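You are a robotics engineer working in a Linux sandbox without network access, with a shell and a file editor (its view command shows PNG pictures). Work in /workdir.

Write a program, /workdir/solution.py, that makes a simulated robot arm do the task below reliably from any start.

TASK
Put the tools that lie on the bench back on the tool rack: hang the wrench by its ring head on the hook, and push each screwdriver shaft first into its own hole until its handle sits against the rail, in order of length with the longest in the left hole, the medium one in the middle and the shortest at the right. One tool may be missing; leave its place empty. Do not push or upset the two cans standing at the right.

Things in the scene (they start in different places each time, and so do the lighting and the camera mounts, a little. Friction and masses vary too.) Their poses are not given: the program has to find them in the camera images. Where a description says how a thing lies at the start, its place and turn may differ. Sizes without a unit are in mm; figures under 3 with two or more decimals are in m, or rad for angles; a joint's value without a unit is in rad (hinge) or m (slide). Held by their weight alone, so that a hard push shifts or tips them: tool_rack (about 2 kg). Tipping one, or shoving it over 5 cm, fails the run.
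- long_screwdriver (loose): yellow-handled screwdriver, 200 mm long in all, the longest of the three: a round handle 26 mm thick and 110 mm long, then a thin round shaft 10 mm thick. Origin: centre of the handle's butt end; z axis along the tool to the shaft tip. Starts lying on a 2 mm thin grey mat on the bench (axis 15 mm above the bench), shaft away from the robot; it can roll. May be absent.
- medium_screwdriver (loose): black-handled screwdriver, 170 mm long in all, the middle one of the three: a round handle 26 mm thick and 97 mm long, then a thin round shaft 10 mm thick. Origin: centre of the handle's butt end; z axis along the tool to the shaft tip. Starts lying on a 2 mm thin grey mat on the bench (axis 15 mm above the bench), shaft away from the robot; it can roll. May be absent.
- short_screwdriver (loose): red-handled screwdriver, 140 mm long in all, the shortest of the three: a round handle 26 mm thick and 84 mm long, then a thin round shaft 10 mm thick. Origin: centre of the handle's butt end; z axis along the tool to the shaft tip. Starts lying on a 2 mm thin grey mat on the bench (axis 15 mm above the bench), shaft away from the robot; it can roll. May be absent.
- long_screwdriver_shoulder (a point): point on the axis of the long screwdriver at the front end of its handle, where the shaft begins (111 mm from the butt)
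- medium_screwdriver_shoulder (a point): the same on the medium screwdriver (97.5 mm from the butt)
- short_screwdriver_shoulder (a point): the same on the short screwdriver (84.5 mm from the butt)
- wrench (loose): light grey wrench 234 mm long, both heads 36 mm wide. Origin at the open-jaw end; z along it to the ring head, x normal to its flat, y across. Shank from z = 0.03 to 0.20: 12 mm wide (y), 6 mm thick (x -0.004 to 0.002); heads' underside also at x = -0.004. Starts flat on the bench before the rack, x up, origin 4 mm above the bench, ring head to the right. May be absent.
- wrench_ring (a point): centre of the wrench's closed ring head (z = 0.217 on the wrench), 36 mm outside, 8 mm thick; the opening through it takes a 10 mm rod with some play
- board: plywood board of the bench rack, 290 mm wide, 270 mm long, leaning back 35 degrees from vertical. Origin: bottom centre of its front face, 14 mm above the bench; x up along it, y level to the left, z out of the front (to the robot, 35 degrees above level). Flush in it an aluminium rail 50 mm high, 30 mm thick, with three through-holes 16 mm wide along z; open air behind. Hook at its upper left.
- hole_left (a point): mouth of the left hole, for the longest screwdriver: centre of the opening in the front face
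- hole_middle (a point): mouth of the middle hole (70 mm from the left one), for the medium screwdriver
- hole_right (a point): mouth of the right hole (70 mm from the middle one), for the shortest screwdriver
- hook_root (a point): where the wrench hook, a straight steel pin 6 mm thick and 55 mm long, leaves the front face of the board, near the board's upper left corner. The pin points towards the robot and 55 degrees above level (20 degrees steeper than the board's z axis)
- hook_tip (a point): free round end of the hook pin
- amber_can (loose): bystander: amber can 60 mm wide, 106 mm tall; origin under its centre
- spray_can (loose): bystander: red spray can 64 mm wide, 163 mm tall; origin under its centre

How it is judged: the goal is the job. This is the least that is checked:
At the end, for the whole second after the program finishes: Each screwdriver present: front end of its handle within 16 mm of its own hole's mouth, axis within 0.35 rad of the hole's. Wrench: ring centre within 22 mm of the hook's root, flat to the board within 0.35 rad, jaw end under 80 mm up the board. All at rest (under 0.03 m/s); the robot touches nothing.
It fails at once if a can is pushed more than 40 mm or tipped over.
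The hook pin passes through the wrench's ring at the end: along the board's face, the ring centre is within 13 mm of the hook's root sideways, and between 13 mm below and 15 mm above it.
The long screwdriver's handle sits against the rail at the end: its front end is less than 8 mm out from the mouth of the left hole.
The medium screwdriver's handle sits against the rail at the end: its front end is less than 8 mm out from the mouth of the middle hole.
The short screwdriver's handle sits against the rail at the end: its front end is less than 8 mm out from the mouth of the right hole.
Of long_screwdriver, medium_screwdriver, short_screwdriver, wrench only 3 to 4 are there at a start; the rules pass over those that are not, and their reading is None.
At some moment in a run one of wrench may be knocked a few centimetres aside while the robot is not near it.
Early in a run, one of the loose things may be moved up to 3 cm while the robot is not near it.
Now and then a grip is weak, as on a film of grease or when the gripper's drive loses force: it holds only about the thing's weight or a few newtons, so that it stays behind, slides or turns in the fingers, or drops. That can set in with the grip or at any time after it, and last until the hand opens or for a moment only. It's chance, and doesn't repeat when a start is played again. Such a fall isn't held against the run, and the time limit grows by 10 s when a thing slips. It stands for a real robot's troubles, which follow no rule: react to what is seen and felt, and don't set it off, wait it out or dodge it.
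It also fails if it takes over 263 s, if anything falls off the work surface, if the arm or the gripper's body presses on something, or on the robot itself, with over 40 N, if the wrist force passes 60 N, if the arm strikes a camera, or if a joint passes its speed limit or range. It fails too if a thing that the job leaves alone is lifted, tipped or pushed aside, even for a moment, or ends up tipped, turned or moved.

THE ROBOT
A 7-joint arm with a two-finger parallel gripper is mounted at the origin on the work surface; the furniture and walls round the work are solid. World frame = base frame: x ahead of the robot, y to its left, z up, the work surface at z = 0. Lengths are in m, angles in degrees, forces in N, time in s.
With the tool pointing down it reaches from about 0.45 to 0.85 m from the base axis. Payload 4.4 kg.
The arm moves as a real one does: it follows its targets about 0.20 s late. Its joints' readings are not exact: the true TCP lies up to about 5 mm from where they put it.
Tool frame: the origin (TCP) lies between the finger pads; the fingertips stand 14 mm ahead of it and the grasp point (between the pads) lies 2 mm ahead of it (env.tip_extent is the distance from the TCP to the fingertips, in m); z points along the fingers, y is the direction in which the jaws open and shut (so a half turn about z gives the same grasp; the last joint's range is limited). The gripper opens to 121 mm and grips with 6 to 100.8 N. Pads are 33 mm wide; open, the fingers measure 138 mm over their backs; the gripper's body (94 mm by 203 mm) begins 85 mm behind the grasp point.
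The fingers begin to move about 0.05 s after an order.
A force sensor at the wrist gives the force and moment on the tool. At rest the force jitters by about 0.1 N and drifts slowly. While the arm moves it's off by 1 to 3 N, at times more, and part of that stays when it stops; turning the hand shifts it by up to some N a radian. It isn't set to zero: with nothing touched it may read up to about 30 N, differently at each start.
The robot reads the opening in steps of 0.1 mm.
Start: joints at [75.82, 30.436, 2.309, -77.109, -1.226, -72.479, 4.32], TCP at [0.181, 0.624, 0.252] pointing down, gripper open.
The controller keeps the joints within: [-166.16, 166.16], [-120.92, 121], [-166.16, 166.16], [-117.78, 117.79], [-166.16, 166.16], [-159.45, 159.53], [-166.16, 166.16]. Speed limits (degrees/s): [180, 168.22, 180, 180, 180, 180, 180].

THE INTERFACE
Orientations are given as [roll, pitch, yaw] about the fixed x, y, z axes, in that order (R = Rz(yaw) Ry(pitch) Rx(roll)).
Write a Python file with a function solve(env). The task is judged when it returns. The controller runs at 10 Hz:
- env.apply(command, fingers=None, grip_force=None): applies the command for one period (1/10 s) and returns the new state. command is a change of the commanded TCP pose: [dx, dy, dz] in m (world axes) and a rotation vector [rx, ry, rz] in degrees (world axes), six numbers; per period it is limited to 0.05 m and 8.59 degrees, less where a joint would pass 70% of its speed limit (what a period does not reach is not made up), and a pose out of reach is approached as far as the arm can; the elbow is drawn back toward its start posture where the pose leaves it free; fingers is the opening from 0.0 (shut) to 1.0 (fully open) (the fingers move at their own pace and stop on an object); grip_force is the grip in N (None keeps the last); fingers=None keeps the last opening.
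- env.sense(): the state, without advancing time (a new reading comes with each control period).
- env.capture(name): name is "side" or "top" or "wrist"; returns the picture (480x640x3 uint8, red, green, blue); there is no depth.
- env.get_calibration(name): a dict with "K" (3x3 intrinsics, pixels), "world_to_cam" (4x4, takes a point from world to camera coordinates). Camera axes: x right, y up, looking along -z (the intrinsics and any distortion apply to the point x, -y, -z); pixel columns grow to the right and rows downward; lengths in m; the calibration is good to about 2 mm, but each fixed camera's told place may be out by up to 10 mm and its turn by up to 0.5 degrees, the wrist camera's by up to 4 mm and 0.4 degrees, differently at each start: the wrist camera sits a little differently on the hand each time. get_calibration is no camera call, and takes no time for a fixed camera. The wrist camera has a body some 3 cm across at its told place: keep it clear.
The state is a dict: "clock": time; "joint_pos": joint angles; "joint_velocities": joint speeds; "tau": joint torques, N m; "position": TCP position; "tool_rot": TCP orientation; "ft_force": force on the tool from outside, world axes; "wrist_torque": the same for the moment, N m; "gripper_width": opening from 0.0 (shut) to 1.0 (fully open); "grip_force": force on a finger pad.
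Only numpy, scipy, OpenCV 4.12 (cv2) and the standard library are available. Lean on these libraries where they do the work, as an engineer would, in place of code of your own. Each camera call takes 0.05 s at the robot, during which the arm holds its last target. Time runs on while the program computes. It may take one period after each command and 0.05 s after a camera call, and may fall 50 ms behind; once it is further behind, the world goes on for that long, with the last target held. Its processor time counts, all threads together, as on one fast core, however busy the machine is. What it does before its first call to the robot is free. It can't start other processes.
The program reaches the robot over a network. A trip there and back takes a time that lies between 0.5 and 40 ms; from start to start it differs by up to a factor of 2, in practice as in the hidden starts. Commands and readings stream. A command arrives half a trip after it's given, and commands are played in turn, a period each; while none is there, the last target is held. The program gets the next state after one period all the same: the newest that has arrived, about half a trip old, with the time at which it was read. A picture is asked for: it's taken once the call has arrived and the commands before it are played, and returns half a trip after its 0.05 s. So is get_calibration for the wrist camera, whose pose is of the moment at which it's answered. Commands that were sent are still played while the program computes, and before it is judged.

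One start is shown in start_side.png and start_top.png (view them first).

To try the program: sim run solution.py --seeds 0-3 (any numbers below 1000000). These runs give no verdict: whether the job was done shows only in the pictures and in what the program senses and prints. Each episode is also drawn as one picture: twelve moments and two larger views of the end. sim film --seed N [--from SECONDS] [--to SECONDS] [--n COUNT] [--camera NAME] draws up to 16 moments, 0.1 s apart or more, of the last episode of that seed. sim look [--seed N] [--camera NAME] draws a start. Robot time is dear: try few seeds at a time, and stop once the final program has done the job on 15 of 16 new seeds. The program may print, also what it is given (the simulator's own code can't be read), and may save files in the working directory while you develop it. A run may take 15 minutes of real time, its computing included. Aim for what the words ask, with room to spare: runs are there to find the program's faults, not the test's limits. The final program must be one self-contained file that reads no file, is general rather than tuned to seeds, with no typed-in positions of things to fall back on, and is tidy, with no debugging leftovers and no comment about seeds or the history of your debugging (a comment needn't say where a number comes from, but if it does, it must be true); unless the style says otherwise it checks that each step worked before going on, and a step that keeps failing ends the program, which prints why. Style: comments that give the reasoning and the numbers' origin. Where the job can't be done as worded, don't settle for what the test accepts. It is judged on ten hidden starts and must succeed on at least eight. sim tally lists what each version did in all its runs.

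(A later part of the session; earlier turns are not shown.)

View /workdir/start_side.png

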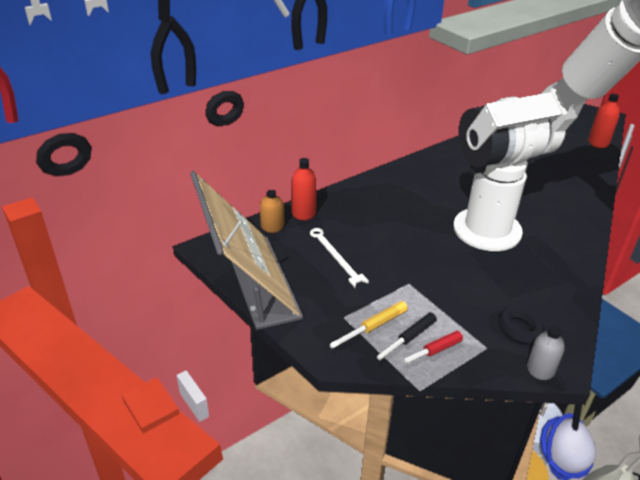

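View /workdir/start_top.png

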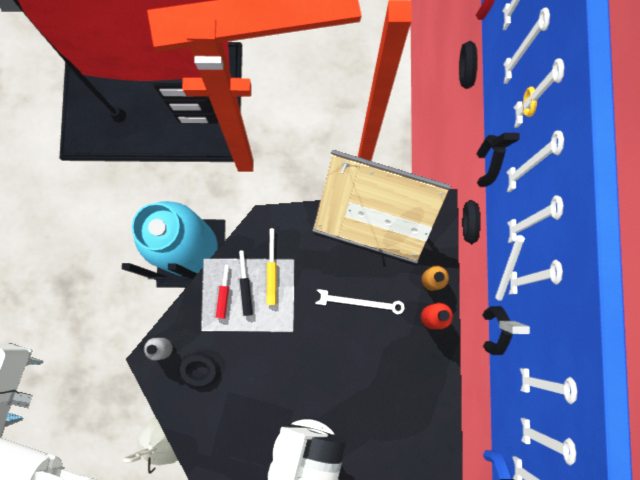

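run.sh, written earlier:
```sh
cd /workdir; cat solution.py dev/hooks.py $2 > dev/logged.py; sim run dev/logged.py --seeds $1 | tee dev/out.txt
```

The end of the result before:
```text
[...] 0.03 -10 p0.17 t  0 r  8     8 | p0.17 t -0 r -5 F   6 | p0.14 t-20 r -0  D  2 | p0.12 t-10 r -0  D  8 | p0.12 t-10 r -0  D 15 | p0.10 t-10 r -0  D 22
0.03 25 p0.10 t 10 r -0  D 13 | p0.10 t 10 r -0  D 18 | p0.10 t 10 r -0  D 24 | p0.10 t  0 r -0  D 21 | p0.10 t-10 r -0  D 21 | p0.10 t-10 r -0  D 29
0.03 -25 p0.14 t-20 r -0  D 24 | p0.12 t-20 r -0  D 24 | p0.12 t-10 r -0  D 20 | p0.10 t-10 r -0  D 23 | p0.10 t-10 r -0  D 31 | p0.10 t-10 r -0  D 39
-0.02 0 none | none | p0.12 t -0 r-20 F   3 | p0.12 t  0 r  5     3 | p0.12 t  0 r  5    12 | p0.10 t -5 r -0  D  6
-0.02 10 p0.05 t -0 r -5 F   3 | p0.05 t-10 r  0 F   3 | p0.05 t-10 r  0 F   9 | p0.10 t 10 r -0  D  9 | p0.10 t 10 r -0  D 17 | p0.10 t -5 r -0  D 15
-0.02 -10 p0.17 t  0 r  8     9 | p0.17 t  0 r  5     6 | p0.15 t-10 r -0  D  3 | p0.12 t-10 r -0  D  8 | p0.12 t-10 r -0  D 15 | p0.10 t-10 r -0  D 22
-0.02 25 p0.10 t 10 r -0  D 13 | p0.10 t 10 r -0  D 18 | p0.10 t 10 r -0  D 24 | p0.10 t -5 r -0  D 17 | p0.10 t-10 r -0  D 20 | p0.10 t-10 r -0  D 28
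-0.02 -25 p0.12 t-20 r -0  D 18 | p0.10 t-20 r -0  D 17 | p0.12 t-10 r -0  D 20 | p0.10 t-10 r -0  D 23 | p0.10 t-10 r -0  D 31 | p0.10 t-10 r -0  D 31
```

```bash
cd /workdir && cat > /tmp/e.py <<'EOF'
from ed import *
with Ed() as e:
    e.r('''"""The best grasp (hand in the tool's frame), its opening, and if it suits the rack."""''',
        '''"""The best grasp (hand in the tool's frame), its opening, if it suits the rack; or None."""''')
    e.between("""        # The hand is rolled only for a tool so near""","""            for roll, flip,""",
"""        # The hand is rolled only for a tool so near to something that it cannot stand over it.
        # One finger is then higher than the other, by 2 mm at 8 degrees even when shut on the
        # 6 mm shank. To lose no more than that, the jaws open little and the pads are kept level.
        for angle in (0, 5, 8) if tool is WRENCH and flat else (0, 5, 10, 20):
            rolls = sorted({angle, -angle})
            if angle and tool is WRENCH and flat:
                tilts = (0,)
""")
    e.r("(0 if tool is WRENCH else 11)","(0 if tool is WRENCH else 10)")
    e.r("""            if options:
                break
        if not options:
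            raise StepFailed("there is no room or reach to grip it")
        return max(options, key=lambda option: option[0])[1:]
""","""            if options:
                return max(options, key=lambda option: option[0])[1:]
        return None
""")
    e.r('''    def pick(self, tool):
        """Grip and lift a tool. Returns whether it can go to the rack in this grasp."""
        arm, scene = self.arm, self.scene
        self.look_closely(tool)
        scene.gather_obstacles(without=tool)
        pose = scene.lying[tool]
        grasp, opening, direct = scene.plan_grasp(tool, pose)
''','''    def draw_out_wrench(self):
        """Slide the wrench from the board's foot, where no finger fits behind it, under the tips."""
        arm, scene = self.arm, self.scene
        middle = transform(scene.lying[WRENCH], (WRENCH.length / 2, 0, -0.002))  # its top; given
        # With its narrow side to the board, the hand can stand upright even there.
        pressing = facing_down(middle, scene.rack[2]) @ shift(-0.008, 0, -FINGERTIP)
        if scene.room(pressing, 0.0) < 0.002:
            raise StepFailed("there is no room to get at it")
        arm.fingers(0.0, FIRM_GRIP)
        arm.await_fingers()
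        self.travel(shift(z=0.006) @ pressing, 0.001)
        if not arm.feel(shift(z=-0.004) @ pressing, TOUCH_SPEED, 2.2):
            raise StepFailed("the fingertips did not find it")
        # That leaves 5 to 10 N on it (measured), and the pads cling better than the bench.
        arm.feel(arm.target @ shift(-0.04), 0.025, 15.0)
        arm.move(shift(z=0.03) @ arm.target, 0.08)

    def choose_grasp(self, tool):
        for _ in range(2):
            self.look_closely(tool)
            self.scene.gather_obstacles(without=tool)
            pose = self.scene.lying[tool]
            plan = self.scene.plan_grasp(tool, pose)
            if plan:
                return plan
            out = transform(inverse(self.scene.board) @ pose, (tool.length / 2, 0, 0))[2]
            if tool is not WRENCH or abs(pose[2, 0]) > 0.02 or out > 0.04:
                break
            self.draw_out_wrench()
        raise StepFailed("there is no room or reach to grip it")

    def pick(self, tool):
        """Grip and lift a tool. Returns whether it can go to the rack in this grasp."""
        arm, scene = self.arm, self.scene
        grasp, opening, direct = self.choose_grasp(tool)
        pose = scene.lying[tool]
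''')
    e.r('''"""Slide the wrench from the board's foot, where no finger fits behind it, under the tips."""''',
        '''"""Press on the wrench and slide it from the board's foot, where no finger fits behind."""''')
    e.r("failures[t] // 3","failures[t] // 4")
EOF
PYTHONPATH=dev python3 /tmp/e.py && awk 'length>100 {print NR": "$0}' solution.py; python3 -m pyflakes solution.py
sed -i "s/^_wrap(Scene,'plan_grasp',lambda s,a,r,n:_log/_wrap(Scene,'plan_grasp',lambda s,a,r,n:r and _log/; s/push_home lay_down recover'/push_home lay_down recover draw_out_wrench'/" dev/hooks.py
cat dev/wonly.py > dev/wfoot.py; cat >> dev/wfoot.py <<'EOF'
# first grip: instead of laying it down elsewhere, leave it 19 mm from the foot
_gl=Job.grip_and_lift;_once=[1]
def _g(s,*a):
    if _once:
        _once.pop();s.arm.fingers(0.034,20);s.arm.move(shift(z=0.03)@s.arm.target,0.08);s.arm.rest()
        sc=s.scene;m=transform(sc.lying[WRENCH],(0.117,0,-0.002));p=facing_down(m,sc.rack[2])@shift(-0.008,0,-FINGERTIP)
        s.arm.fingers(0,80);s.arm.await_fingers();s.travel(shift(z=.006)@p,.001);s.arm.feel(shift(z=-.004)@p,TOUCH_SPEED,2.2)
        s.arm.feel(s.arm.target@shift(0.024),0.02,15);s.arm.move(shift(z=.03)@s.arm.target,.08);raise StepFailed('injected')
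    _gl(s,*a)
Job.grip_and_lift=_g;_MAXFAIL=2
EOF
bash dev/run.sh 100 dev/wfoot.py; cat dev/r[0-9]*.txt | cut -c1-200|tail -n +5
```

```text
seed 100: ran (48.3 s, 2.31 s of it while the program computed)
  peaks (forces smoothed over 0.04 s; joint_speed as a share of its limit): {'wrist_N': 17.14, 'joint_speed': 0.54}
  printed:
    [47] Traceback (most recent call last):
      File "/workdir/dev/logged.py", line 1185, in pick
        self.grip_and_lift(tool, pose, grasp, surface, direct)
        ~~~~~~~~~~~~~~~~~~^^^^^^^^^^^^^^^^^^^^^^^^^^^^^^^^^^^^
      File "/workdir/dev/logged.py", line 1620, in _g
        s.arm.feel(s.arm.target@shift(0.024),0.02,15);s.arm.move(shift(z=.03)@s.arm.target,.08);raise StepFailed('injected')
                                                                                                ^^^^^^^^^^^^^^^^^^^^^^^^^^^^
    program.StepFailed: injected
    
    During handling of the above exception, another exception occurred:
    
    Traceback (most recent call last):
      File "/workdir/dev/logged.py", line 1600, in solve
        try: _solve(env)
             ~~~~~~^^^^^
      File "/workdir/dev/logged.py", line 1546, in solve
        Job(env).run()
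        ~~~~~~~~~~~~^^
      File "/workdir/dev/logged.py", line 1523, in run
        self.attempt(tool)
        ~~~~~~~~~~~~^^^^^^
      File "/workdir/dev/logged.py", line 1611, in _a
        _att(s,t)
        ~~~~^^^^^
      File "/workdir/dev/logged.py", line 1476, in attempt
        elif not self.pick(tool):
                 ~~~~~~~~~^^^^^^
      File "/workdir/dev/logged.py", line 1563, in g
        try: r=f(self,*a,**k)
               ~^^^^^^^^^^^^^
      File "/workdir/dev/logged.py", line 1191, in pick
        self.let_go(opening - tool.width)
        ~~~~~~~~~~~^^^^^^^^^^^^^^^^^^^^^^
      File "/workdir/dev/logged.py", line 1563, in g
        try: r=f(self,*a,**k)
               ~^^^^^^^^^^^^^
      File "/workdir/dev/logged.py", line 1307, in let_go
        self.arm.fingers(self.held.width + spare)
                         ^^^^^^^^^^^^^^^
    AttributeError: 'NoneType' object has no attribute 'width'
    
    log 9333 weak []
seed 100 drawn, picture: /workdir/pics/film_31_100.png
1 run
  23.9 pick wrench
  29.8    close [   0.5848    0.0255    0.004  -112.76      0.       -0.    ] pic 9
  29.8    grasp [ 0.12    0.001  -0.0113] tilt [0. 5.] (np.float64(0.02), False) room 0.012 [ 0.02  16.     0.011]
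  33.1    feel (0.012, 4.0) False left mm [ 0.   0.1 -0.1] peakF [-0.1 -0.6 -0.5] end [-0.3  0.  -0. ] fold 0.522
  34.9    feel (0.005, 2.2) True left mm [-0.1  0.1 -5.4] peakF [-2.8  2.1 17. ] end [-2.4  1.3 12.5] fold 0.521
  45.1    feel (0.005, 2.2) True left mm [-0.4  0.2 -4.4] peakF [-2.3  1.2 14.8] end [-0.5 -0.4  3.1] fold 0.546
  46.6    feel (0.02, 15) False left mm [ 0.8 -0.3 -0. ] peakF [ 0.5  0.5 -2.5] end [ 0.5  0.6 -2.4] fold 0.569
  47.0 >>> Traceback (most recent call last):
  File "/workdir/dev/logged.py", line 1185, in pick
    self.grip_and_lift(tool, pose, grasp, surface, direct)
    ~~~~~~~~~~~~~~~~~~^^^^^^^^^^^^^^^^^^^^^^^^^^^^^^^^^^^^
  File "/workdir/dev/logged.py", line 1620, in _g
    s.arm.feel(s.arm.target@shift(0.024),0.02,15);s.arm.move(shift(z=.03)@s.arm.target,.08);raise StepFailed('injected')
                                                                                            ^^^^^^^^^^^^^^^^^^^^^^^^^^^^
program.StepFailed: injected

During handling of the above exception, another exception occurred:

Traceback (most recent call last):
  File "/workdir/dev/logged.py", line 1600, in solve
    try: _solve(env)
         ~~~~~~^^^^^
  File "/workdir/dev/logged.py", line 1546, in solve
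    Job(env).run()
    ~~~~~~~~~~~~^^
  File "/workdir/dev/logged.py", line 1523, in run
    self.attempt(tool)
    ~~~~~~~~~~~~^^^^^^
  File "/workdir/dev/logged.py", line 1611, in _a
    _att(s,t)
    ~~~~^^^^^
  File "/workdir/dev/logged.py", line 1476, in attempt
    elif not self.pick(tool):
             ~~~~~~~~~^^^^^^
  File "/workdir/dev/logged.py", line 1563, in g
    try: r=f(self,*a,**k)
           ~^^^^^^^^^^^^^
  File "/workdir/dev/logged.py", line 1191, in pick
    self.let_go(opening - tool.width)
    ~~~~~~~~~~~^^^^^^^^^^^^^^^^^^^^^^
  File "/workdir/dev/logged.py", line 1563, in g
    try: r=f(self,*a,**k)
           ~^^^^^^^^^^^^^
  File "/workdir/dev/logged.py", line 1307, in let_go
    self.arm.fingers(self.held.width + spare)
                     ^^^^^^^^^^^^^^^
AttributeError: 'NoneType' object has no attribute 'width'
```

```bash
cd /workdir && cat > /tmp/e.py <<'EOF'
from ed import *
with Ed() as e:
    e.between("""        if not arm.feel(shift(z=-0.004) @ pressing""","""        arm.move(shift(z=0.03) @ arm.target, 0.08)""",
"""        unloaded = np.array(arm.state["ft_force"])
        if not arm.feel(shift(z=-0.004) @ pressing, TOUCH_SPEED, 2.2):
            raise StepFailed("the fingertips did not find it")
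        # The pads cling better than the bench. Each of the 2 mm steps makes up a fifth of what is
        # missing from 8 N of pressure, little enough for the arm's lag not to set it swinging.
        for _ in range(22):
            force = arm.state["ft_force"] - unloaded
            if np.linalg.norm(force) > 25:
                break
            arm.step(arm.target @ shift(-0.002, 0, 1e-5 * (8 - force[2])))
""")
EOF
PYTHONPATH=dev python3 /tmp/e.py && awk 'length>100 {print NR": "$0}' solution.py; python3 -m pyflakes solution.py
cat dev/wonly.py > dev/wfoot.py; cat >> dev/wfoot.py <<'EOF'
_cg=Job.choose_grasp;_once=[1]
def _g(s,t):
    if _once:
        _once.pop();s.look_closely(t);arm=s.arm;s.scene.gather_obstacles(without=t)
        sc=s.scene;m=transform(sc.lying[WRENCH],(0.117,0,-0.002));p=facing_down(m,sc.rack[2])@shift(-0.008,0,-FINGERTIP)
        arm.fingers(0,80);arm.await_fingers();s.travel(shift(z=.006)@p,.001);u=np.array(arm.state['ft_force']);arm.feel(shift(z=-.004)@p,TOUCH_SPEED,2.2)
        for _ in range(14):
            f=arm.state['ft_force']-u;_log(f.round(1));arm.step(arm.target@shift(0.002,0,1e-5*(8-f[2])))
        arm.wait(3);arm.move(shift(z=.03)@arm.target,.08)
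    return _cg(s,t)
Job.choose_grasp=_g;_MAXFAIL=1
EOF
bash dev/run.sh 100 dev/wfoot.py; cat dev/r[0-9]*.txt | cut -c1-200|tail -n +5
```

```text
seed 100: ran (88.33 s, 2.74 s of it while the program computed)
  peaks (forces smoothed over 0.04 s; joint_speed as a share of its limit): {'wrist_N': 12.79, 'joint_speed': 0.59}
  printed:
    [87] dev stop
    log 9333 weak []
seed 100 drawn, picture: /workdir/pics/film_32_100.png
1 run
  24.0 pick wrench
  29.9    close [   0.5847    0.0261    0.004  -112.544     0.       -0.    ] pic 9
  38.4    feel (0.005, 2.2) True left mm [-0.5  0.1 -4.6] peakF [-2.8  1.5 12.9] end [-0.5  0.2 -0.1] fold 0.547
  38.4 [-0.5  0.2 -0.1]
  38.5 [-0.4  0.4  0.2]
  38.6 [-0.4  0.3 -0.1]
  38.7 [-0.4  0.4  0.1]
  38.8 [0.1 0.3 0.1]
  38.9 [-0.3 -0.   0.3]
  39.0 [-0.3  0.3  1.5]
  39.1 [-0.5  0.4  2.3]
  39.2 [-0.8  1.   3.2]
  39.3 [-1.   0.3  3.4]
  39.4 [-1.7  0.7  5.2]
  39.5 [-2.   0.8  6.2]
  39.6 [-1.5  0.5  6.3]
  39.7 [-1.5  0.6  6.5]
  43.9    close [   0.6072    0.0152    0.004  -114.        0.       -0.    ] pic 11
  43.9 draw_out_wrench
  52.4    feel (0.005, 2.2) True left mm [-0.6  0.1 -4.9] peakF [-2.4  1.3  9.4] end [ 0.   0.1 -0.1] fold 0.567
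  60.6    close [   0.5708    0.0316    0.004  -114.384     0.       -0.    ] pic 13
  60.6    grasp [ 0.105   0.     -0.0114] tilt [-5. -0.] (np.float64(0.036000000000000004), True) room 0.013 [ 0.02  10.     0.011]
  63.9    feel (0.012, 4.0) False left mm [ 0.   0.1 -0.1] peakF [-0.5 -0.4 -0.1] end [-0.5 -0.1 -0.2] fold 0.531
  65.7    feel (0.005, 2.2) True left mm [-0.1  0.1 -5.1] peakF [-1.9  1.  11. ] end [-1.3  0.5  7.8] fold 0.53
  68.0    hold [0.216 0.528] 0.71 w 0.0107 80 pic 15 [  -4.   34.   -3. -109.   11.  -37.   99.]
  68.4 hang
  76.8    hold [0.3336 1.1392] 0.62 w 0.0107 80 pic 16 [  46.   34.  -45. -116.    3.   -5.   34.]
  78.8    feel (0.015, 4.0) False left mm [ 0.1  0.  -0.5] peakF [0.5 0.4 0. ] end [ 0.3 -0.5 -0.1] fold 0.461
  80.2    feel (0.03, 5.0) False left mm [ 0.1  0.1 -1. ] peakF [0.1 0.9 0.4] end [-0.5  0.3  0.2] fold 0.467
  80.8    feel (0.015, 3.0) False left mm [-0.5  0.7 -1. ] peakF [0.5 0.4 0.1] end [0.3 0.5 0.2] fold 0.465
  87.0 inspect [  0.57    -0.1274 -24.0317] {'wrench': 0.0} ['[ 0.0054 -0.0004 -0.24  ] 0.71'] rackfit [ 0.22  0.09 -0.09] pic 17
  87.0 >>> dev stop
```

```bash
cd /workdir && md5sum solution.py && sim run solution.py --seeds 104-107
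```

```text
64ec0373aa159dc92cde4bcd141faec6  solution.py
seed 104: ran (150.34 s, 2.56 s of it while the program computed)
  peaks (forces smoothed over 0.04 s; joint_speed as a share of its limit): {'wrist_N': 15.08, 'joint_speed': 0.57}
  printed:
    wrench: seen in its place
    long screwdriver: seen in its place
    short screwdriver: seen in its place
    medium screwdriver: seen in its place
seed 105: ran (132.92 s, 2.77 s of it while the program computed)
  peaks (forces smoothed over 0.04 s; joint_speed as a share of its limit): {'wrist_N': 14.11, 'joint_speed': 0.55}
  printed:
    wrench: not there
    long screwdriver: seen in its place
    short screwdriver: seen in its place
    medium screwdriver: seen in its place
seed 106: ran (252.0 s, 5.21 s of it while the program computed)
  peaks (forces smoothed over 0.04 s; joint_speed as a share of its limit): {'wrist_N': 12.57, 'joint_speed': 0.69}
  printed:
    short screwdriver, attempt 1: it keeps shifting in the fingers
    short screwdriver: the grip is weak; gripping again
    medium screwdriver, attempt 1: the wrist camera does not find it
    medium screwdriver, attempt 2: the wrist camera does not find it
    medium screwdriver, attempt 3: the fingers did not find the bench
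    medium screwdriver, attempt 4: the fingers did not find the bench
    medium screwdriver, attempt 5: the fingers did not find the bench
    medium screwdriver, attempt 6: the fingers did not find the bench
    medium screwdriver, attempt 7: the fingers did not find the bench
    medium screwdriver, attempt 8: the fingers did not find the bench
    wrench: seen in its place
    long screwdriver: seen in its place
    short screwdriver: seen in its place
    medium screwdriver: NOT put away, every attempt failed
seed 107: ran (160.51 s, 2.88 s of it while the program computed)
  peaks (forces smoothed over 0.04 s; joint_speed as a share of its limit): {'wrist_N': 20.09, 'joint_speed': 0.56}
  printed:
    long screwdriver: the grip is weak; gripping again
    wrench: seen in its place
    long screwdriver: seen in its place
    short screwdriver: seen in its place
    medium screwdriver: seen in its place
seed 104 drawn, picture: /workdir/pics/film_36_104.png
seed 105 drawn, picture: /workdir/pics/film_36_105.png
seed 106 drawn, picture: /workdir/pics/film_36_106.png
seed 107 drawn, picture: /workdir/pics/film_36_107.png
4 run
```

View /workdir/pics/film_36_106.png

```bash
cd /workdir && cat > dev/ends.py <<'EOF'
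import sys,cv2,numpy as np
rows=[]
for f in sys.argv[1:]:
    im=cv2.imread(f);l=np.vstack([im[:225,:300],im[450:675,900:]]);r=np.hstack([l,im[675:1125]]);cv2.putText(r,f[-10:],(320,440),0,.8,(0,255,255),2);rows.append(r)
cv2.imwrite('dev/m.png',np.vstack(rows))
EOF
python3 dev/ends.py pics/film_36_10{4,5,7}.png
```

View /workdir/dev/m.png

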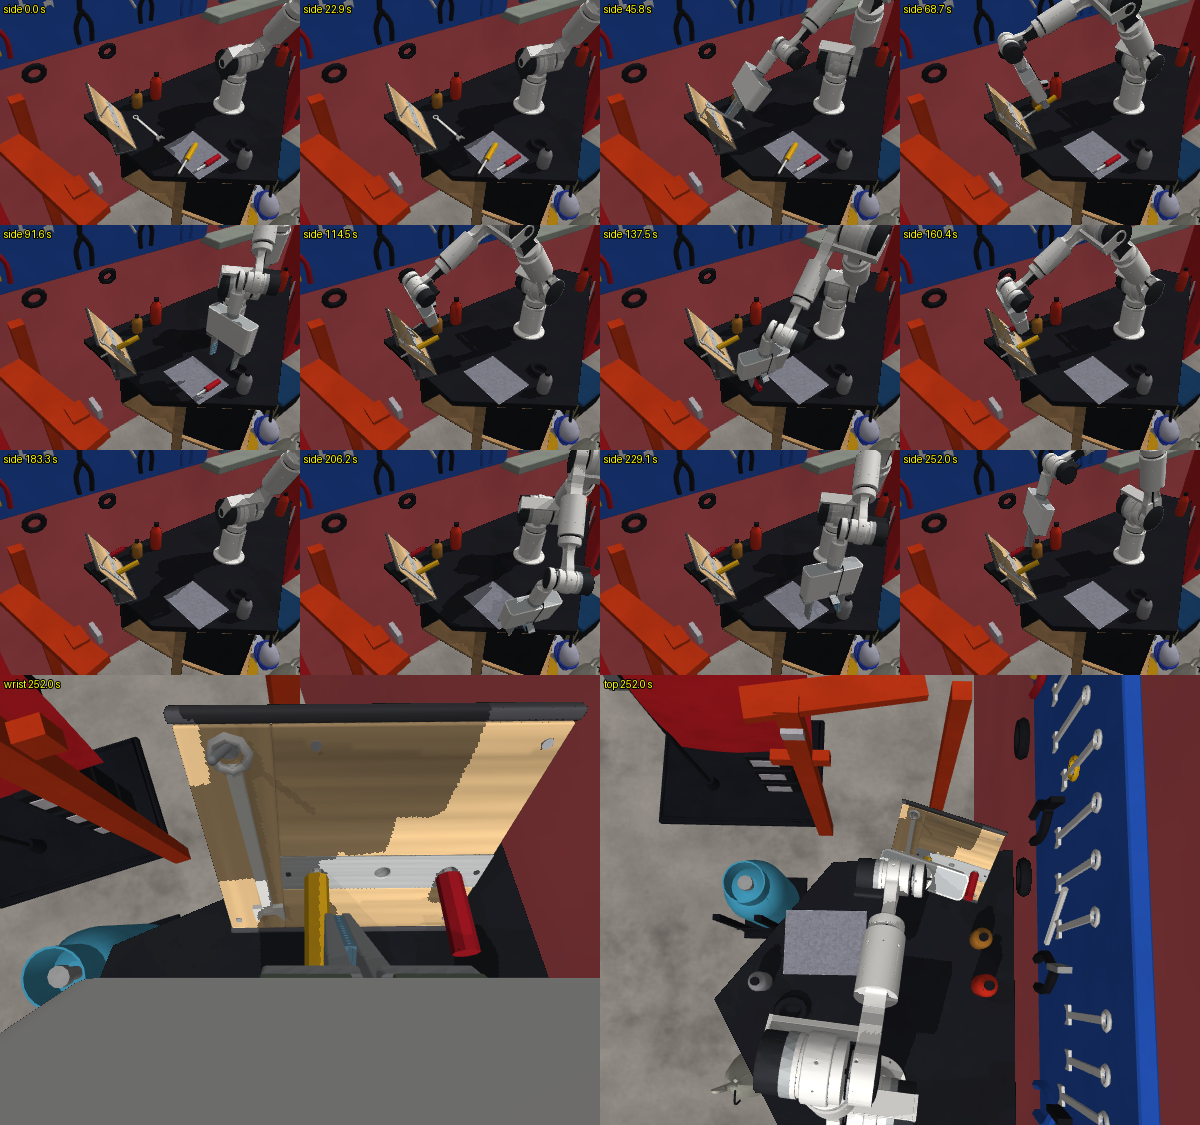

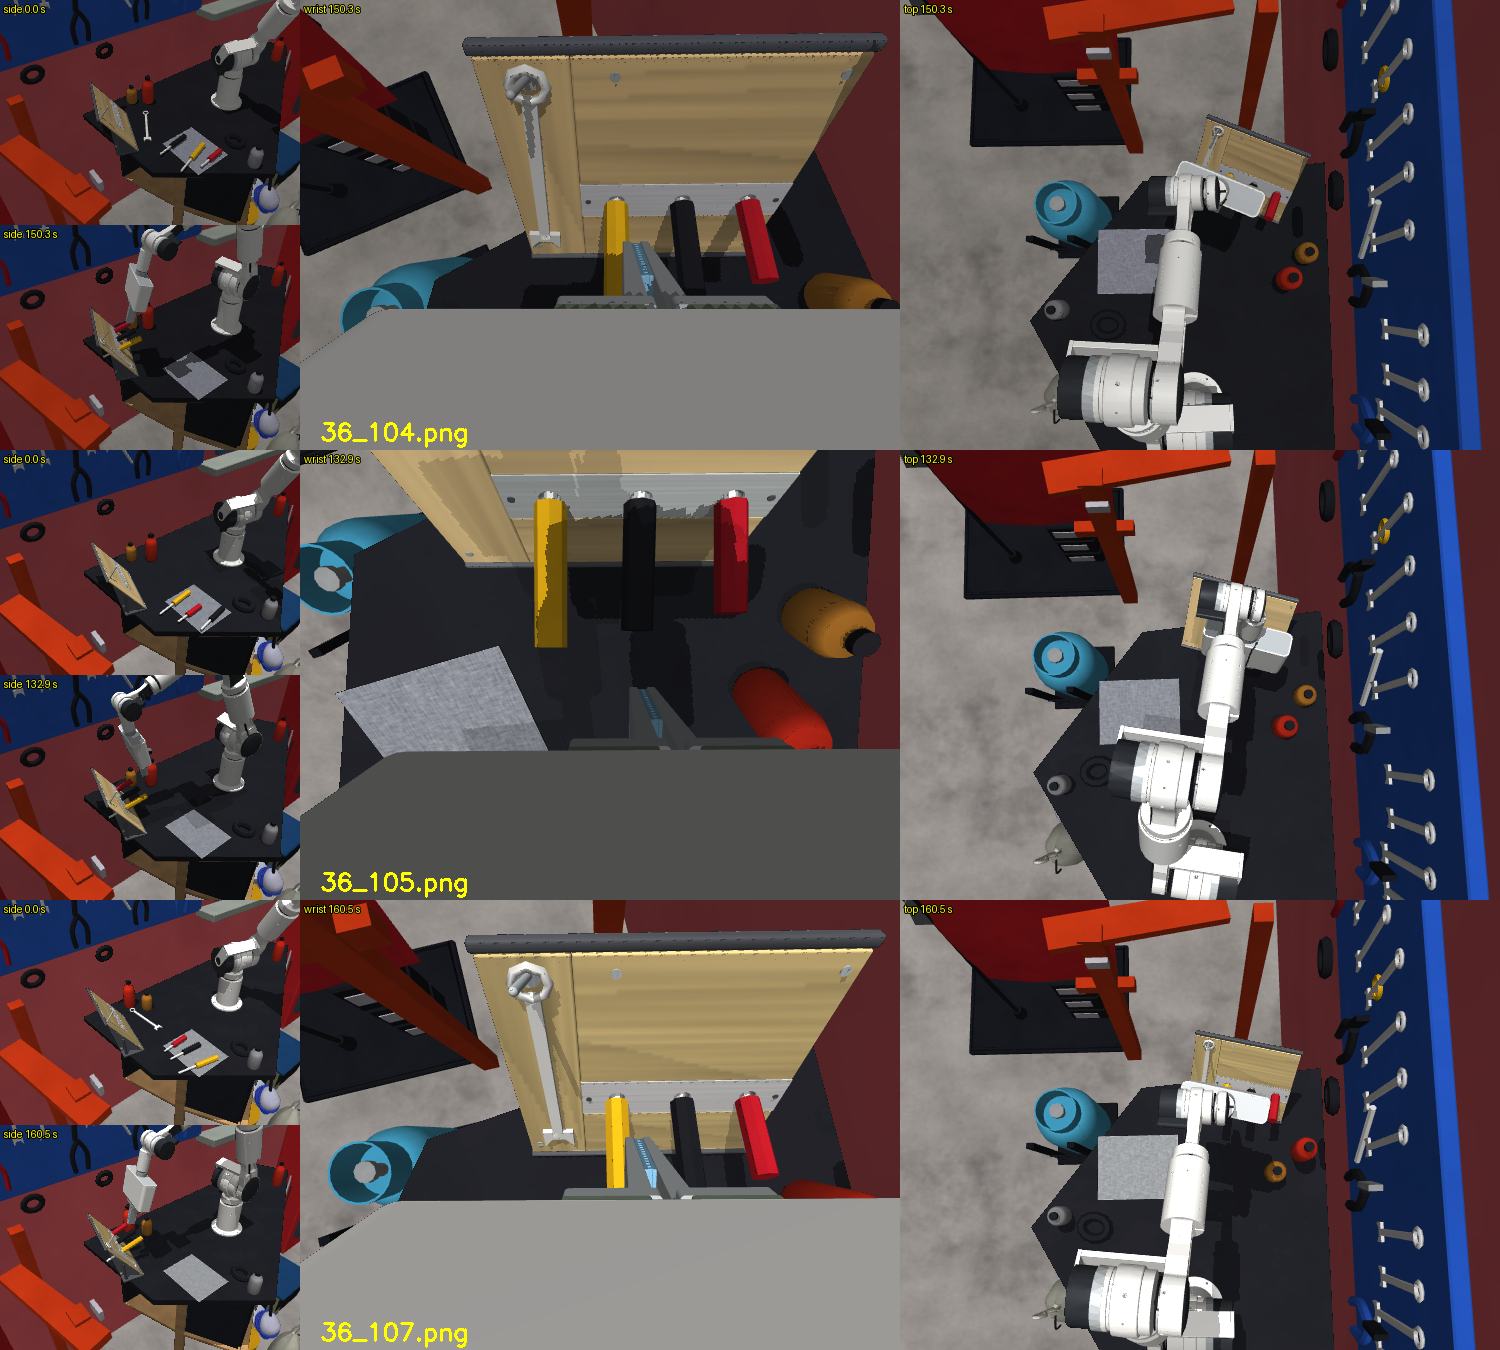

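```bash
cd /workdir && sim film --seed 106 --from 168 --to 213 --n 16 --camera wrist; sim film --seed 106 --from 102 --to 128 --n 16 --camera wrist; sim look --seed 106 --camera top; cat dev/t6.py; ls pics | grep -v film_ | head -50; ls dev
```

```text
picture: /workdir/pics/part_7_106.png
picture: /workdir/pics/part_8_106.png
picture: /workdir/pics/look_33.png
import sys,pickle,time,glob;sys.path[:0]=['dev','.']
from solution import *;import solution as S
np.set_printoptions(precision=3,suppress=True,linewidth=150);cv2.setNumThreads(1)
oc=S.climb;C=[]
def cl(*a):
    r=oc(*a);C.append(round(float(r[1]),2));return r
S.climb=cl
c=pickle.load(open('dev/p0.pkl','rb'))['top'][1]
for f in sys.argv[1:]:
    if f.endswith('pkl'): p=pickle.load(open(f,'rb'));v=View(p['im'],p['K'],p['cam'])
    else: v=View(cv2.imread(f)[...,::-1].copy(),c['K'],inverse(c['world_to_cam']))
    C.clear();s=Scene(np.eye(4));t=time.time();s.survey(v);print(f,round(time.time()-t,2),s.rack,round(s.wall_y,3),len(s.cans),[t.name[:4] for t in s.lying],C[2::3])
    im=cv2.merge(v.rgb).astype('u1')
    for p in v.project(s.balls[575:,:3])[0]: cv2.circle(im,tuple(p.round().astype(int).tolist()),1,(0,255,0),-1)
    I=globals().get('I',[])+[im]
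from mont import *;mont([i[120:400,120:470] for i in I],c=5)
look_1.png
look_10.png
look_11.png
look_12.png
look_13.png
look_14.png
look_15.png
look_16.png
look_17.png
look_18.png
look_19.png
look_2.png
look_20.png
look_21.png
look_22.png
look_23.png
look_24.png
look_25.png
look_26.png
look_27.png
look_28.png
look_29.png
look_3.png
look_30.png
look_31.png
look_32.png
look_33.png
look_4.png
look_5.png
look_6.png
look_7.png
look_8.png
look_9.png
part_0_0.png
part_1_7.png
part_2_7.png
part_3_100.png
part_4_100.png
part_5_102.png
part_6_102.png
part_7_106.png
part_8_106.png
a.py
b.py
base.py
c.py
d
ed.py
ends.py
fk.py
hooks.py
inject.py
inject2.py
logged.py
looks.txt
m.png
m2.png
mont.py
out.txt
p0.pkl
p0.py
p1.pkl
p1.py
pre_tidy.py
r9333.txt
run.sh
show.py
sum.sh
t1.py
t2.py
t3.py
t4.py
t5.py
t6.py
t7.py
t8.py
wfoot.py
wonly.py
x.npy
```

View /workdir/pics/part_7_106.png

View /workdir/pics/part_8_106.png

```bash
cd /workdir && cat dev/looks.txt | head -40; python3 dev/t6.py pics/look_33.png
```

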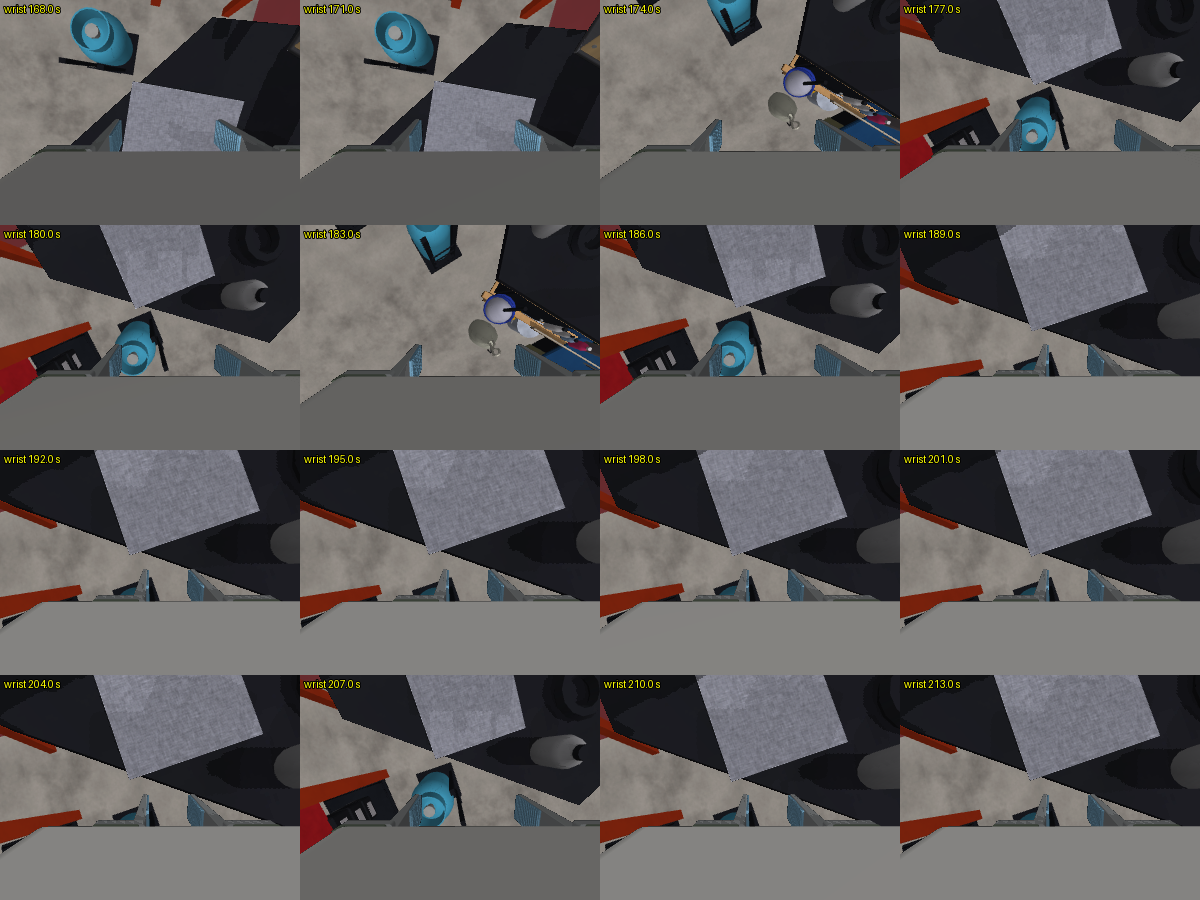

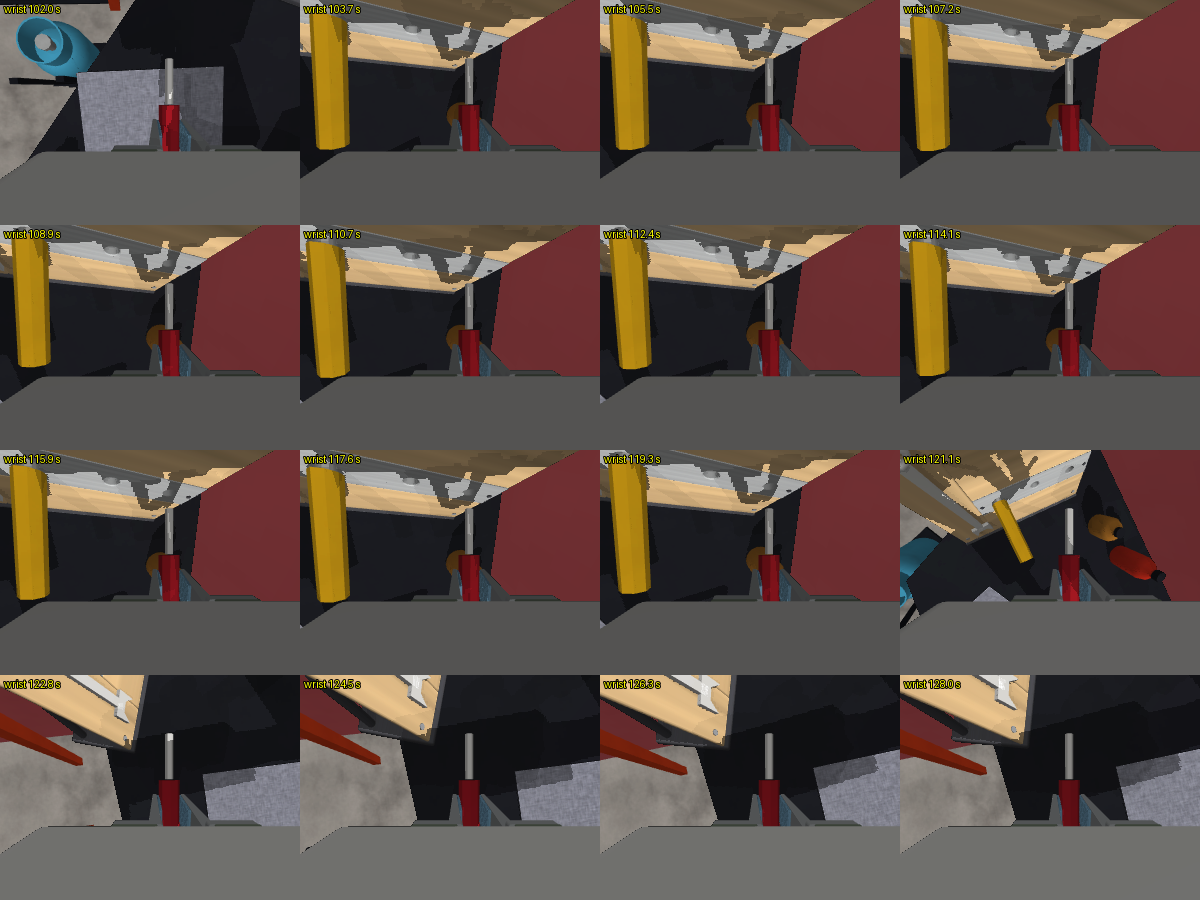

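```text
pics/look_9.png
pics/look_10.png
pics/look_11.png
pics/look_12.png
pics/look_13.png
pics/look_14.png
pics/look_15.png
pics/look_16.png
pics/look_17.png
pics/look_33.png 0.88 [ 0.604 -0.175 12.173] -0.36 3 ['long', 'shor', 'wren', 'medi'] [0.87, 0.69, 0.98, 0.37]
```

```bash
cd /workdir && cat > dev/t9.py <<'EOF'
import sys,pickle;sys.path[:0]=['dev','.']
from solution import *;import solution as S
c=pickle.load(open('dev/p0.pkl','rb'))['top'][1]
im=cv2.imread('pics/look_33.png');v=View(im[...,::-1].copy(),c['K'],inverse(c['world_to_cam']))
lp=S.largest_patch;M=[]
S.largest_patch=lambda m:(M.append((m,lp(m))),M[-1][1])[1]
fr=S.fit_rack
def f(v,g,r):
    o=fr(v,g,r);e=find_wood_edges(v,board_pose(*o),3);print(g,o,len(e[0]),np.median(np.abs(edge_errors(v,board_pose(*o),e))));return o
S.fit_rack=f
r=S.find_rack(v)
for p in v.project(transform(board_pose(*r),EDGE_POINTS))[0]: im[int(p[1]),int(p[0])]=(0,255,0)
m=cv2.merge([M[0][0]*255,M[0][1]*255,M[0][1]*255])
cv2.imwrite('dev/m.png',cv2.resize(np.hstack([im[60:320,240:520],m[60:320,240:520]]),None,fx=2.5,fy=2.5))
EOF
python3 dev/t9.py
```

View /workdir/dev/m.png

```text
(np.float64(0.6266600748821152), np.float64(-0.1674795647139367), np.float64(14.807319023118225)) [ 0.60380572 -0.174975   12.17324377] 48 1.9756325483322237
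```

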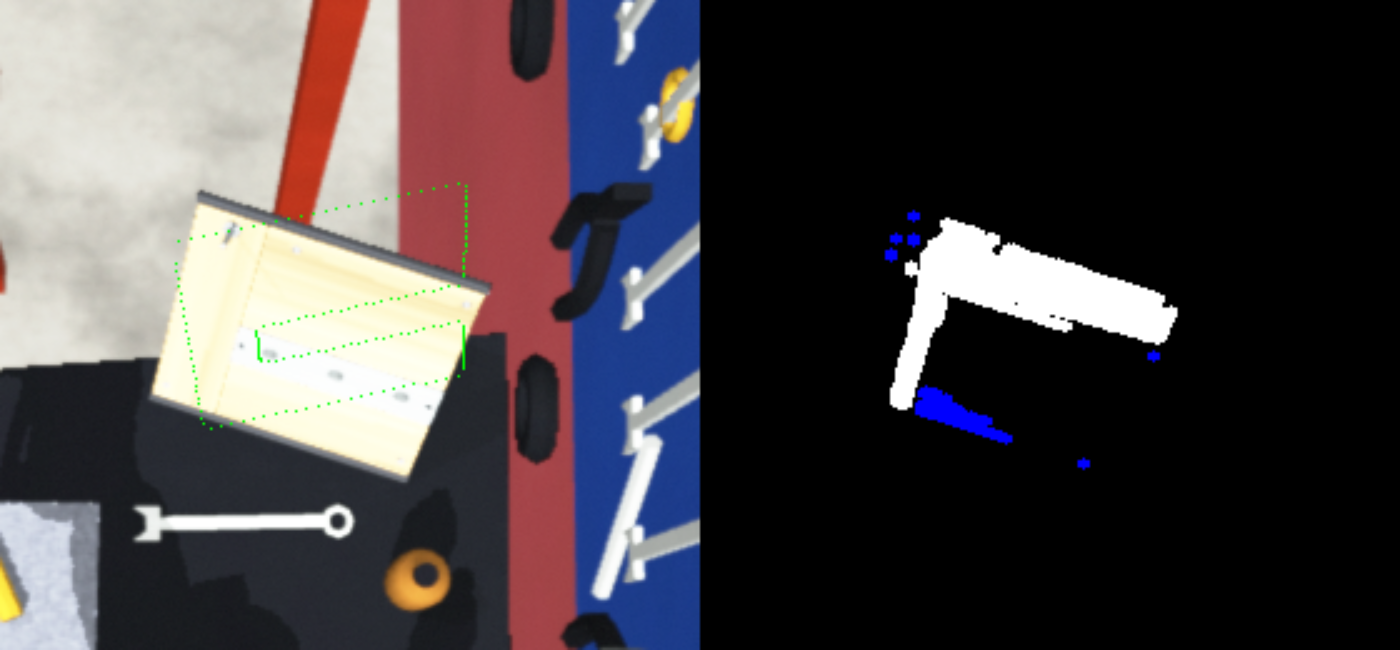

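```bash
cd /workdir && cp solution.py dev/v36.py && python3 dev/t6.py $(for i in $(seq 9 33); do echo pics/look_$i.png; done) > /tmp/before.txt 2>&1; cat > /tmp/e.py <<'EOF'
from ed import *
with Ed() as e:
    e.r("""                "wood": lambda: (np.minimum(r, g) - b) / 50,
""","""                "wood": lambda: (np.minimum(r, g) - b) / 50,
                # The top camera is set for the dark bench, and may bleach a well-lit board white.
                "wood or glare": lambda: self.layer("wood") + 0.4 * ramp(r, 232, 250),
""")
    e.r("def find_wood_edges(view, board, reach):","def find_wood_edges(view, board, reach, layer=\"wood\"):")
    e.r("""profiles = sample(view.layer("wood"), probes)""","profiles = sample(view.layer(layer), probes)")
    e.r("def fit_rack(view, guess, reaches):","def fit_rack(view, guess, reaches, layer=\"wood\"):")
    e.r("find_wood_edges(view, board_pose(*guess), reach)","find_wood_edges(view, board_pose(*guess), reach, layer)")
    e.between("def find_rack(view):","# ---- The tools",'''def find_rack(view, known=None):
    """The rack in the top picture. If it is not roughly known, every place in reach is tried."""
    def contrast(yaw):
        def wood(offset):
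            points = transform(board_pose(0, 0, yaw), (EDGE_POINTS + offset * EDGE_NORMALS)[2::6])
            return sample(view.layer("wood or glare"), view.project(feet[:, None] + points)[0])

        return np.tanh(3 * (wood(-0.01) - wood(0.01))).mean(axis=1)

    if known is None:  # probes 10 mm to either side of the edges bridge the steps of this grid
        feet = grid(np.arange(0.4, 0.8, 0.01), np.arange(-0.35, 0.2, 0.01), [0])
        yaws = np.arange(-60, 31, 4.0)
        scores = np.array([contrast(yaw) for yaw in yaws])
        i, j = np.unravel_index(scores.argmax(), scores.shape)
        known = np.r_[feet[j, :2], yaws[i]]
    return fit_rack(view, known, (14, 6, 3), "wood or glare")


''')
    e.r("(self.rack - fit_rack(view, self.rack, (14, 6, 3)))[:2]","(self.rack - find_rack(view, self.rack))[:2]")
    e.r("the top camera does not show the bench and the rack","the top camera does not show the bench")
    e.r("""            # Against chance likenesses: a screwdriver not seen before must be on the light mat.
            beside = transform(pose, grid(np.linspace(0, tool.handle, 10), (-0.02, 0.02), [0]))
            if tool is WRENCH or tool in self.present or view.shows("bright", beside).mean() > 0.2:
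""","""            # Against chance likenesses, such as black bars on the floor: a screwdriver not seen
            # before must lie as given, on the light mat and with its shaft away from the robot.
            beside = transform(pose, grid(np.linspace(0, tool.handle, 10), (-0.02, 0.02), [0]))
            as_given = (view.shows("bright", beside).mean() > 0.2 and pose[0, 0] > 0.5
                        and self.on_bench(beside).mean() > 0.5)
            if tool is WRENCH or tool in self.present or as_given:
""")
    e.r("""                if tool not in scene.handled and scene.doubted(tool, [middles[tool]])[0]:
                    continue  # the top camera insists, and is good to 2 mm by now: go by it
                scene.false_leads.append((tool, middles[tool]))
                del scene.lying[tool]
""","""                scene.false_leads.append((tool, middles[tool]))
                if tool not in scene.handled and scene.doubts(tool, [middles[tool]])[0] == 2:
                    continue  # the top camera insists, and is good to 2 mm by now: try it once
                del scene.lying[tool]
""")
    e.r("""    def doubted(self, tool, points):
""","""    def doubts(self, tool, points):
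        \"\"\"How often a closer look has failed to find the tool at each of the points.\"\"\"
""")
    e.r("np.any(cdist(points, places) < 0.02, axis=1)","np.sum(cdist(points, places) < 0.02, axis=1)")
    e.r("~(fallen & self.doubted(tool, points))","(self.doubts(tool, points) < (1 if fallen else 2))")
    e.r("""        change = self.measure_hold()
        if size(change) > 1:  # an edge just behind the tip can feign this: try another background
            self.arm.move(self.arm.target @ shift(-0.007, 0, -0.003))
            self.arm.rest()
""","""        arm, change = self.arm, self.measure_hold()
        if size(change) > 1:  # an edge just behind the tip can feign this: try another background
            far, near = (arm.target @ shift(-back, 0, -0.004) for back in (0.02, 0.007))
            free = reachable(far) and self.scene.room(far, arm.opening, self.load()) > LEAST_ROOM
            arm.move(far if free else near, 0.05)
            arm.rest()
""")
EOF
PYTHONPATH=dev python3 /tmp/e.py && awk 'length>100 {print NR": "$0}' solution.py; python3 -m pyflakes solution.py
sed -i 's/^def fit_rack(v,g,re):/def fit_rack(v,g,*re):/; s/_fr(v,g,re)/_fr(v,g,*re)/' dev/hooks.py
python3 - <<'EOF'
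import cv2,numpy as np
im=cv2.imread('/workdir/pics/look_33.png')
m=np.zeros(im.shape[:2],'u1');cv2.fillConvexPoly(m,np.int32([[319,136],[437,174],[403,253],[300,221]]),1)
for g in (1.05,1.1,1.25):
    o=im.copy();o[m>0]=np.clip(im[m>0]*g,0,255);cv2.imwrite(f'/tmp/g{g}.png',o)
cv2.imwrite('/tmp/gall.png',np.clip(im*1.1,0,255).astype('u1'))
EOF
python3 dev/t6.py $(for i in $(seq 9 33); do echo pics/look_$i.png; done) > /tmp/after.txt 2>&1; paste -d'\n' /tmp/before.txt /tmp/after.txt; python3 dev/t6.py /tmp/g1*.png /tmp/gall.png
```

```text
pics/look_9.png 0.81 [  0.557  -0.083 -10.731] -0.386 3 ['long', 'shor', 'wren', 'medi'] [0.77, 0.54, 0.98, 0.88]
pics/look_9.png 1.0 [  0.557  -0.083 -10.645] -0.386 3 ['long', 'shor', 'wren', 'medi'] [0.77, 0.54, 0.98, 0.88]
pics/look_10.png 0.82 [  0.564  -0.1   -15.55 ] -0.373 3 ['long', 'wren', 'medi'] [0.87, 0.98, 0.94]
pics/look_10.png 0.99 [  0.564  -0.1   -15.489] -0.373 3 ['long', 'wren', 'medi'] [0.87, 0.98, 0.94]
pics/look_11.png 0.94 [  0.559  -0.098 -24.766] -0.366 3 ['long', 'shor', 'medi'] [0.92, 0.76, 0.26, 0.88]
pics/look_11.png 1.09 [  0.559  -0.098 -24.723] -0.366 3 ['long', 'shor', 'medi'] [0.92, 0.76, 0.26, 0.88]
pics/look_12.png 0.91 [  0.543  -0.131 -14.963] -0.382 3 ['long', 'shor', 'wren', 'medi'] [0.9, 0.89, 0.98, 0.74]
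pics/look_12.png 1.17 [  0.543  -0.131 -14.855] -0.382 3 ['long', 'shor', 'wren', 'medi'] [0.9, 0.89, 0.98, 0.74]
pics/look_13.png 0.81 [  0.581  -0.09  -24.749] -0.356 4 ['long', 'shor', 'wren', 'medi'] [0.92, 0.9, 0.98, 0.85]
pics/look_13.png 1.07 [  0.581  -0.09  -24.71 ] -0.356 4 ['long', 'shor', 'wren', 'medi'] [0.92, 0.9, 0.98, 0.85]
pics/look_14.png 0.84 [  0.575  -0.132 -16.652] -0.396 3 ['long', 'shor', 'wren', 'medi'] [0.74, 0.85, 0.98, 0.87]
pics/look_14.png 1.04 [  0.575  -0.132 -16.681] -0.396 3 ['long', 'shor', 'wren', 'medi'] [0.74, 0.85, 0.98, 0.87]
pics/look_15.png 0.71 [  0.56   -0.123 -20.005] -0.362 3 ['shor', 'wren', 'medi'] [0.63, 0.98, 0.9]
pics/look_15.png 0.96 [  0.56   -0.123 -20.006] -0.362 3 ['shor', 'wren', 'medi'] [0.63, 0.98, 0.9]
pics/look_16.png 0.77 [  0.563  -0.12  -12.827] -0.378 3 ['long', 'shor', 'wren', 'medi'] [0.92, 0.9, 0.98, 0.81]
pics/look_16.png 0.95 [  0.563  -0.12  -12.753] -0.378 3 ['long', 'shor', 'wren', 'medi'] [0.92, 0.9, 0.98, 0.81]
pics/look_17.png 0.74 [  0.587  -0.107 -20.864] -0.361 3 ['long', 'shor', 'wren'] [0.85, 0.65, 0.98, 0.47]
pics/look_17.png 0.94 [  0.587  -0.107 -20.809] -0.361 3 ['long', 'shor', 'wren'] [0.85, 0.65, 0.98, 0.47]
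pics/look_18.png 0.79 [  0.586  -0.077 -22.848] -0.376 3 ['long', 'shor', 'wren', 'medi'] [0.93, 0.65, 0.98, 0.91]
pics/look_18.png 0.9 [  0.586  -0.077 -22.905] -0.376 3 ['long', 'shor', 'wren', 'medi'] [0.93, 0.65, 0.98, 0.91]
pics/look_19.png 0.84 [  0.533  -0.118 -20.356] -0.382 3 ['long', 'shor', 'wren', 'medi'] [0.93, 0.65, 0.98, 0.86]
pics/look_19.png 1.04 [  0.533  -0.118 -20.306] -0.382 3 ['long', 'shor', 'wren', 'medi'] [0.93, 0.65, 0.98, 0.86]
pics/look_20.png 0.78 [  0.568  -0.124 -16.045] -0.386 3 ['long', 'wren', 'medi'] [0.82, 0.98, 0.94]
pics/look_20.png 0.98 [  0.568  -0.124 -16.011] -0.386 3 ['long', 'wren', 'medi'] [0.82, 0.98, 0.94]
pics/look_21.png 0.86 [  0.587  -0.124 -17.45 ] -0.368 3 ['long', 'shor', 'wren', 'medi'] [0.93, 0.54, 0.98, 0.83]
pics/look_21.png 1.04 [  0.587  -0.124 -17.414] -0.368 3 ['long', 'shor', 'wren', 'medi'] [0.93, 0.54, 0.98, 0.83]
pics/look_22.png 0.83 [  0.551  -0.1   -19.588] -0.37 3 ['shor', 'wren', 'medi'] [0.84, 0.98, 0.94]
pics/look_22.png 1.03 [  0.551  -0.099 -19.531] -0.37 3 ['shor', 'wren', 'medi'] [0.84, 0.98, 0.94]
pics/look_23.png 0.82 [  0.543  -0.126 -19.78 ] -0.401 3 ['long', 'shor', 'wren', 'medi'] [0.9, 0.67, 0.98, 0.85]
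pics/look_23.png 0.97 [  0.543  -0.126 -19.781] -0.401 3 ['long', 'shor', 'wren', 'medi'] [0.9, 0.67, 0.98, 0.85]
pics/look_24.png 0.89 [  0.567  -0.095 -12.699] -0.394 3 ['long', 'shor', 'wren', 'medi'] [0.84, 0.78, 0.98, 0.73]
pics/look_24.png 1.04 [  0.567  -0.095 -12.637] -0.394 3 ['long', 'shor', 'wren', 'medi'] [0.84, 0.78, 0.98, 0.73]
pics/look_25.png 1.06 [ 0.559 -0.112 -9.901] -0.375 3 ['long', 'shor', 'wren', 'medi'] [0.87, 0.9, 0.97, 0.89]
pics/look_25.png 1.35 [ 0.559 -0.112 -9.892] -0.375 3 ['long', 'shor', 'wren', 'medi'] [0.87, 0.9, 0.97, 0.89]
pics/look_26.png 0.62 [  0.543  -0.134 -17.362] -0.401 3 ['shor', 'wren', 'medi'] [0.54, 0.97, 0.83]
pics/look_26.png 0.87 [  0.543  -0.134 -17.425] -0.401 3 ['shor', 'wren', 'medi'] [0.54, 0.97, 0.83]
pics/look_27.png 0.79 [  0.564  -0.113 -14.538] -0.383 3 ['long', 'shor', 'medi'] [0.86, 0.9, 0.28, 0.84]
pics/look_27.png 1.04 [  0.564  -0.112 -14.519] -0.383 3 ['long', 'shor', 'medi'] [0.86, 0.9, 0.28, 0.84]
pics/look_28.png 0.79 [  0.554  -0.135 -14.325] -0.395 3 ['long', 'shor', 'wren', 'medi'] [0.86, 0.86, 0.98, 0.96]
pics/look_28.png 1.01 [  0.554  -0.135 -14.239] -0.395 3 ['long', 'shor', 'wren', 'medi'] [0.86, 0.86, 0.98, 0.96]
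pics/look_29.png 0.76 [  0.583  -0.125 -18.679] -0.401 3 ['long', 'shor', 'wren', 'medi'] [0.83, 0.59, 0.98, 0.89]
pics/look_29.png 1.03 [  0.583  -0.125 -18.549] -0.401 3 ['long', 'shor', 'wren', 'medi'] [0.83, 0.59, 0.98, 0.89]
pics/look_30.png 0.74 [  0.569  -0.127 -24.584] -0.404 3 ['long', 'wren', 'medi'] [0.88, 0.97, 0.97]
pics/look_30.png 1.0 [  0.569  -0.127 -24.54 ] -0.404 3 ['long', 'wren', 'medi'] [0.88, 0.97, 0.97]
pics/look_31.png 0.84 [  0.565  -0.101 -11.403] -0.379 3 ['long', 'wren', 'medi'] [0.85, 0.97, 0.89]
pics/look_31.png 1.15 [  0.565  -0.101 -11.399] -0.379 3 ['long', 'wren', 'medi'] [0.85, 0.97, 0.89]
pics/look_32.png 0.83 [  0.559  -0.113 -14.765] -0.377 3 ['long', 'shor', 'medi'] [0.88, 0.84, 0.29, 0.79]
pics/look_32.png 1.06 [  0.559  -0.113 -14.757] -0.377 3 ['long', 'shor', 'medi'] [0.88, 0.84, 0.29, 0.79]
pics/look_33.png 0.78 [ 0.604 -0.175 12.173] -0.36 3 ['long', 'shor', 'wren', 'medi'] [0.87, 0.69, 0.98, 0.37]
pics/look_33.png 0.97 [  0.571  -0.117 -17.705] -0.36 3 ['long', 'shor', 'wren'] [0.87, 0.69, 0.98, 0.37]
/tmp/g1.05.png 0.99 [  0.571  -0.118 -17.387] -0.36 3 ['long', 'shor', 'wren'] [0.87, 0.69, 0.98, 0.37]
/tmp/g1.1.png 0.99 [  0.57   -0.118 -17.34 ] -0.36 3 ['long', 'shor', 'wren'] [0.87, 0.69, 0.98, 0.37]
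/tmp/g1.25.png 0.91 [  0.572  -0.119 -17.671] -0.36 3 ['long', 'shor', 'wren'] [0.87, 0.69, 0.98, 0.37]
/tmp/gall.png 0.99 [  0.571  -0.119 -17.29 ] -0.36 3 ['long', 'shor', 'wren'] [0.85, 0.6, 0.98, 0.37]
```

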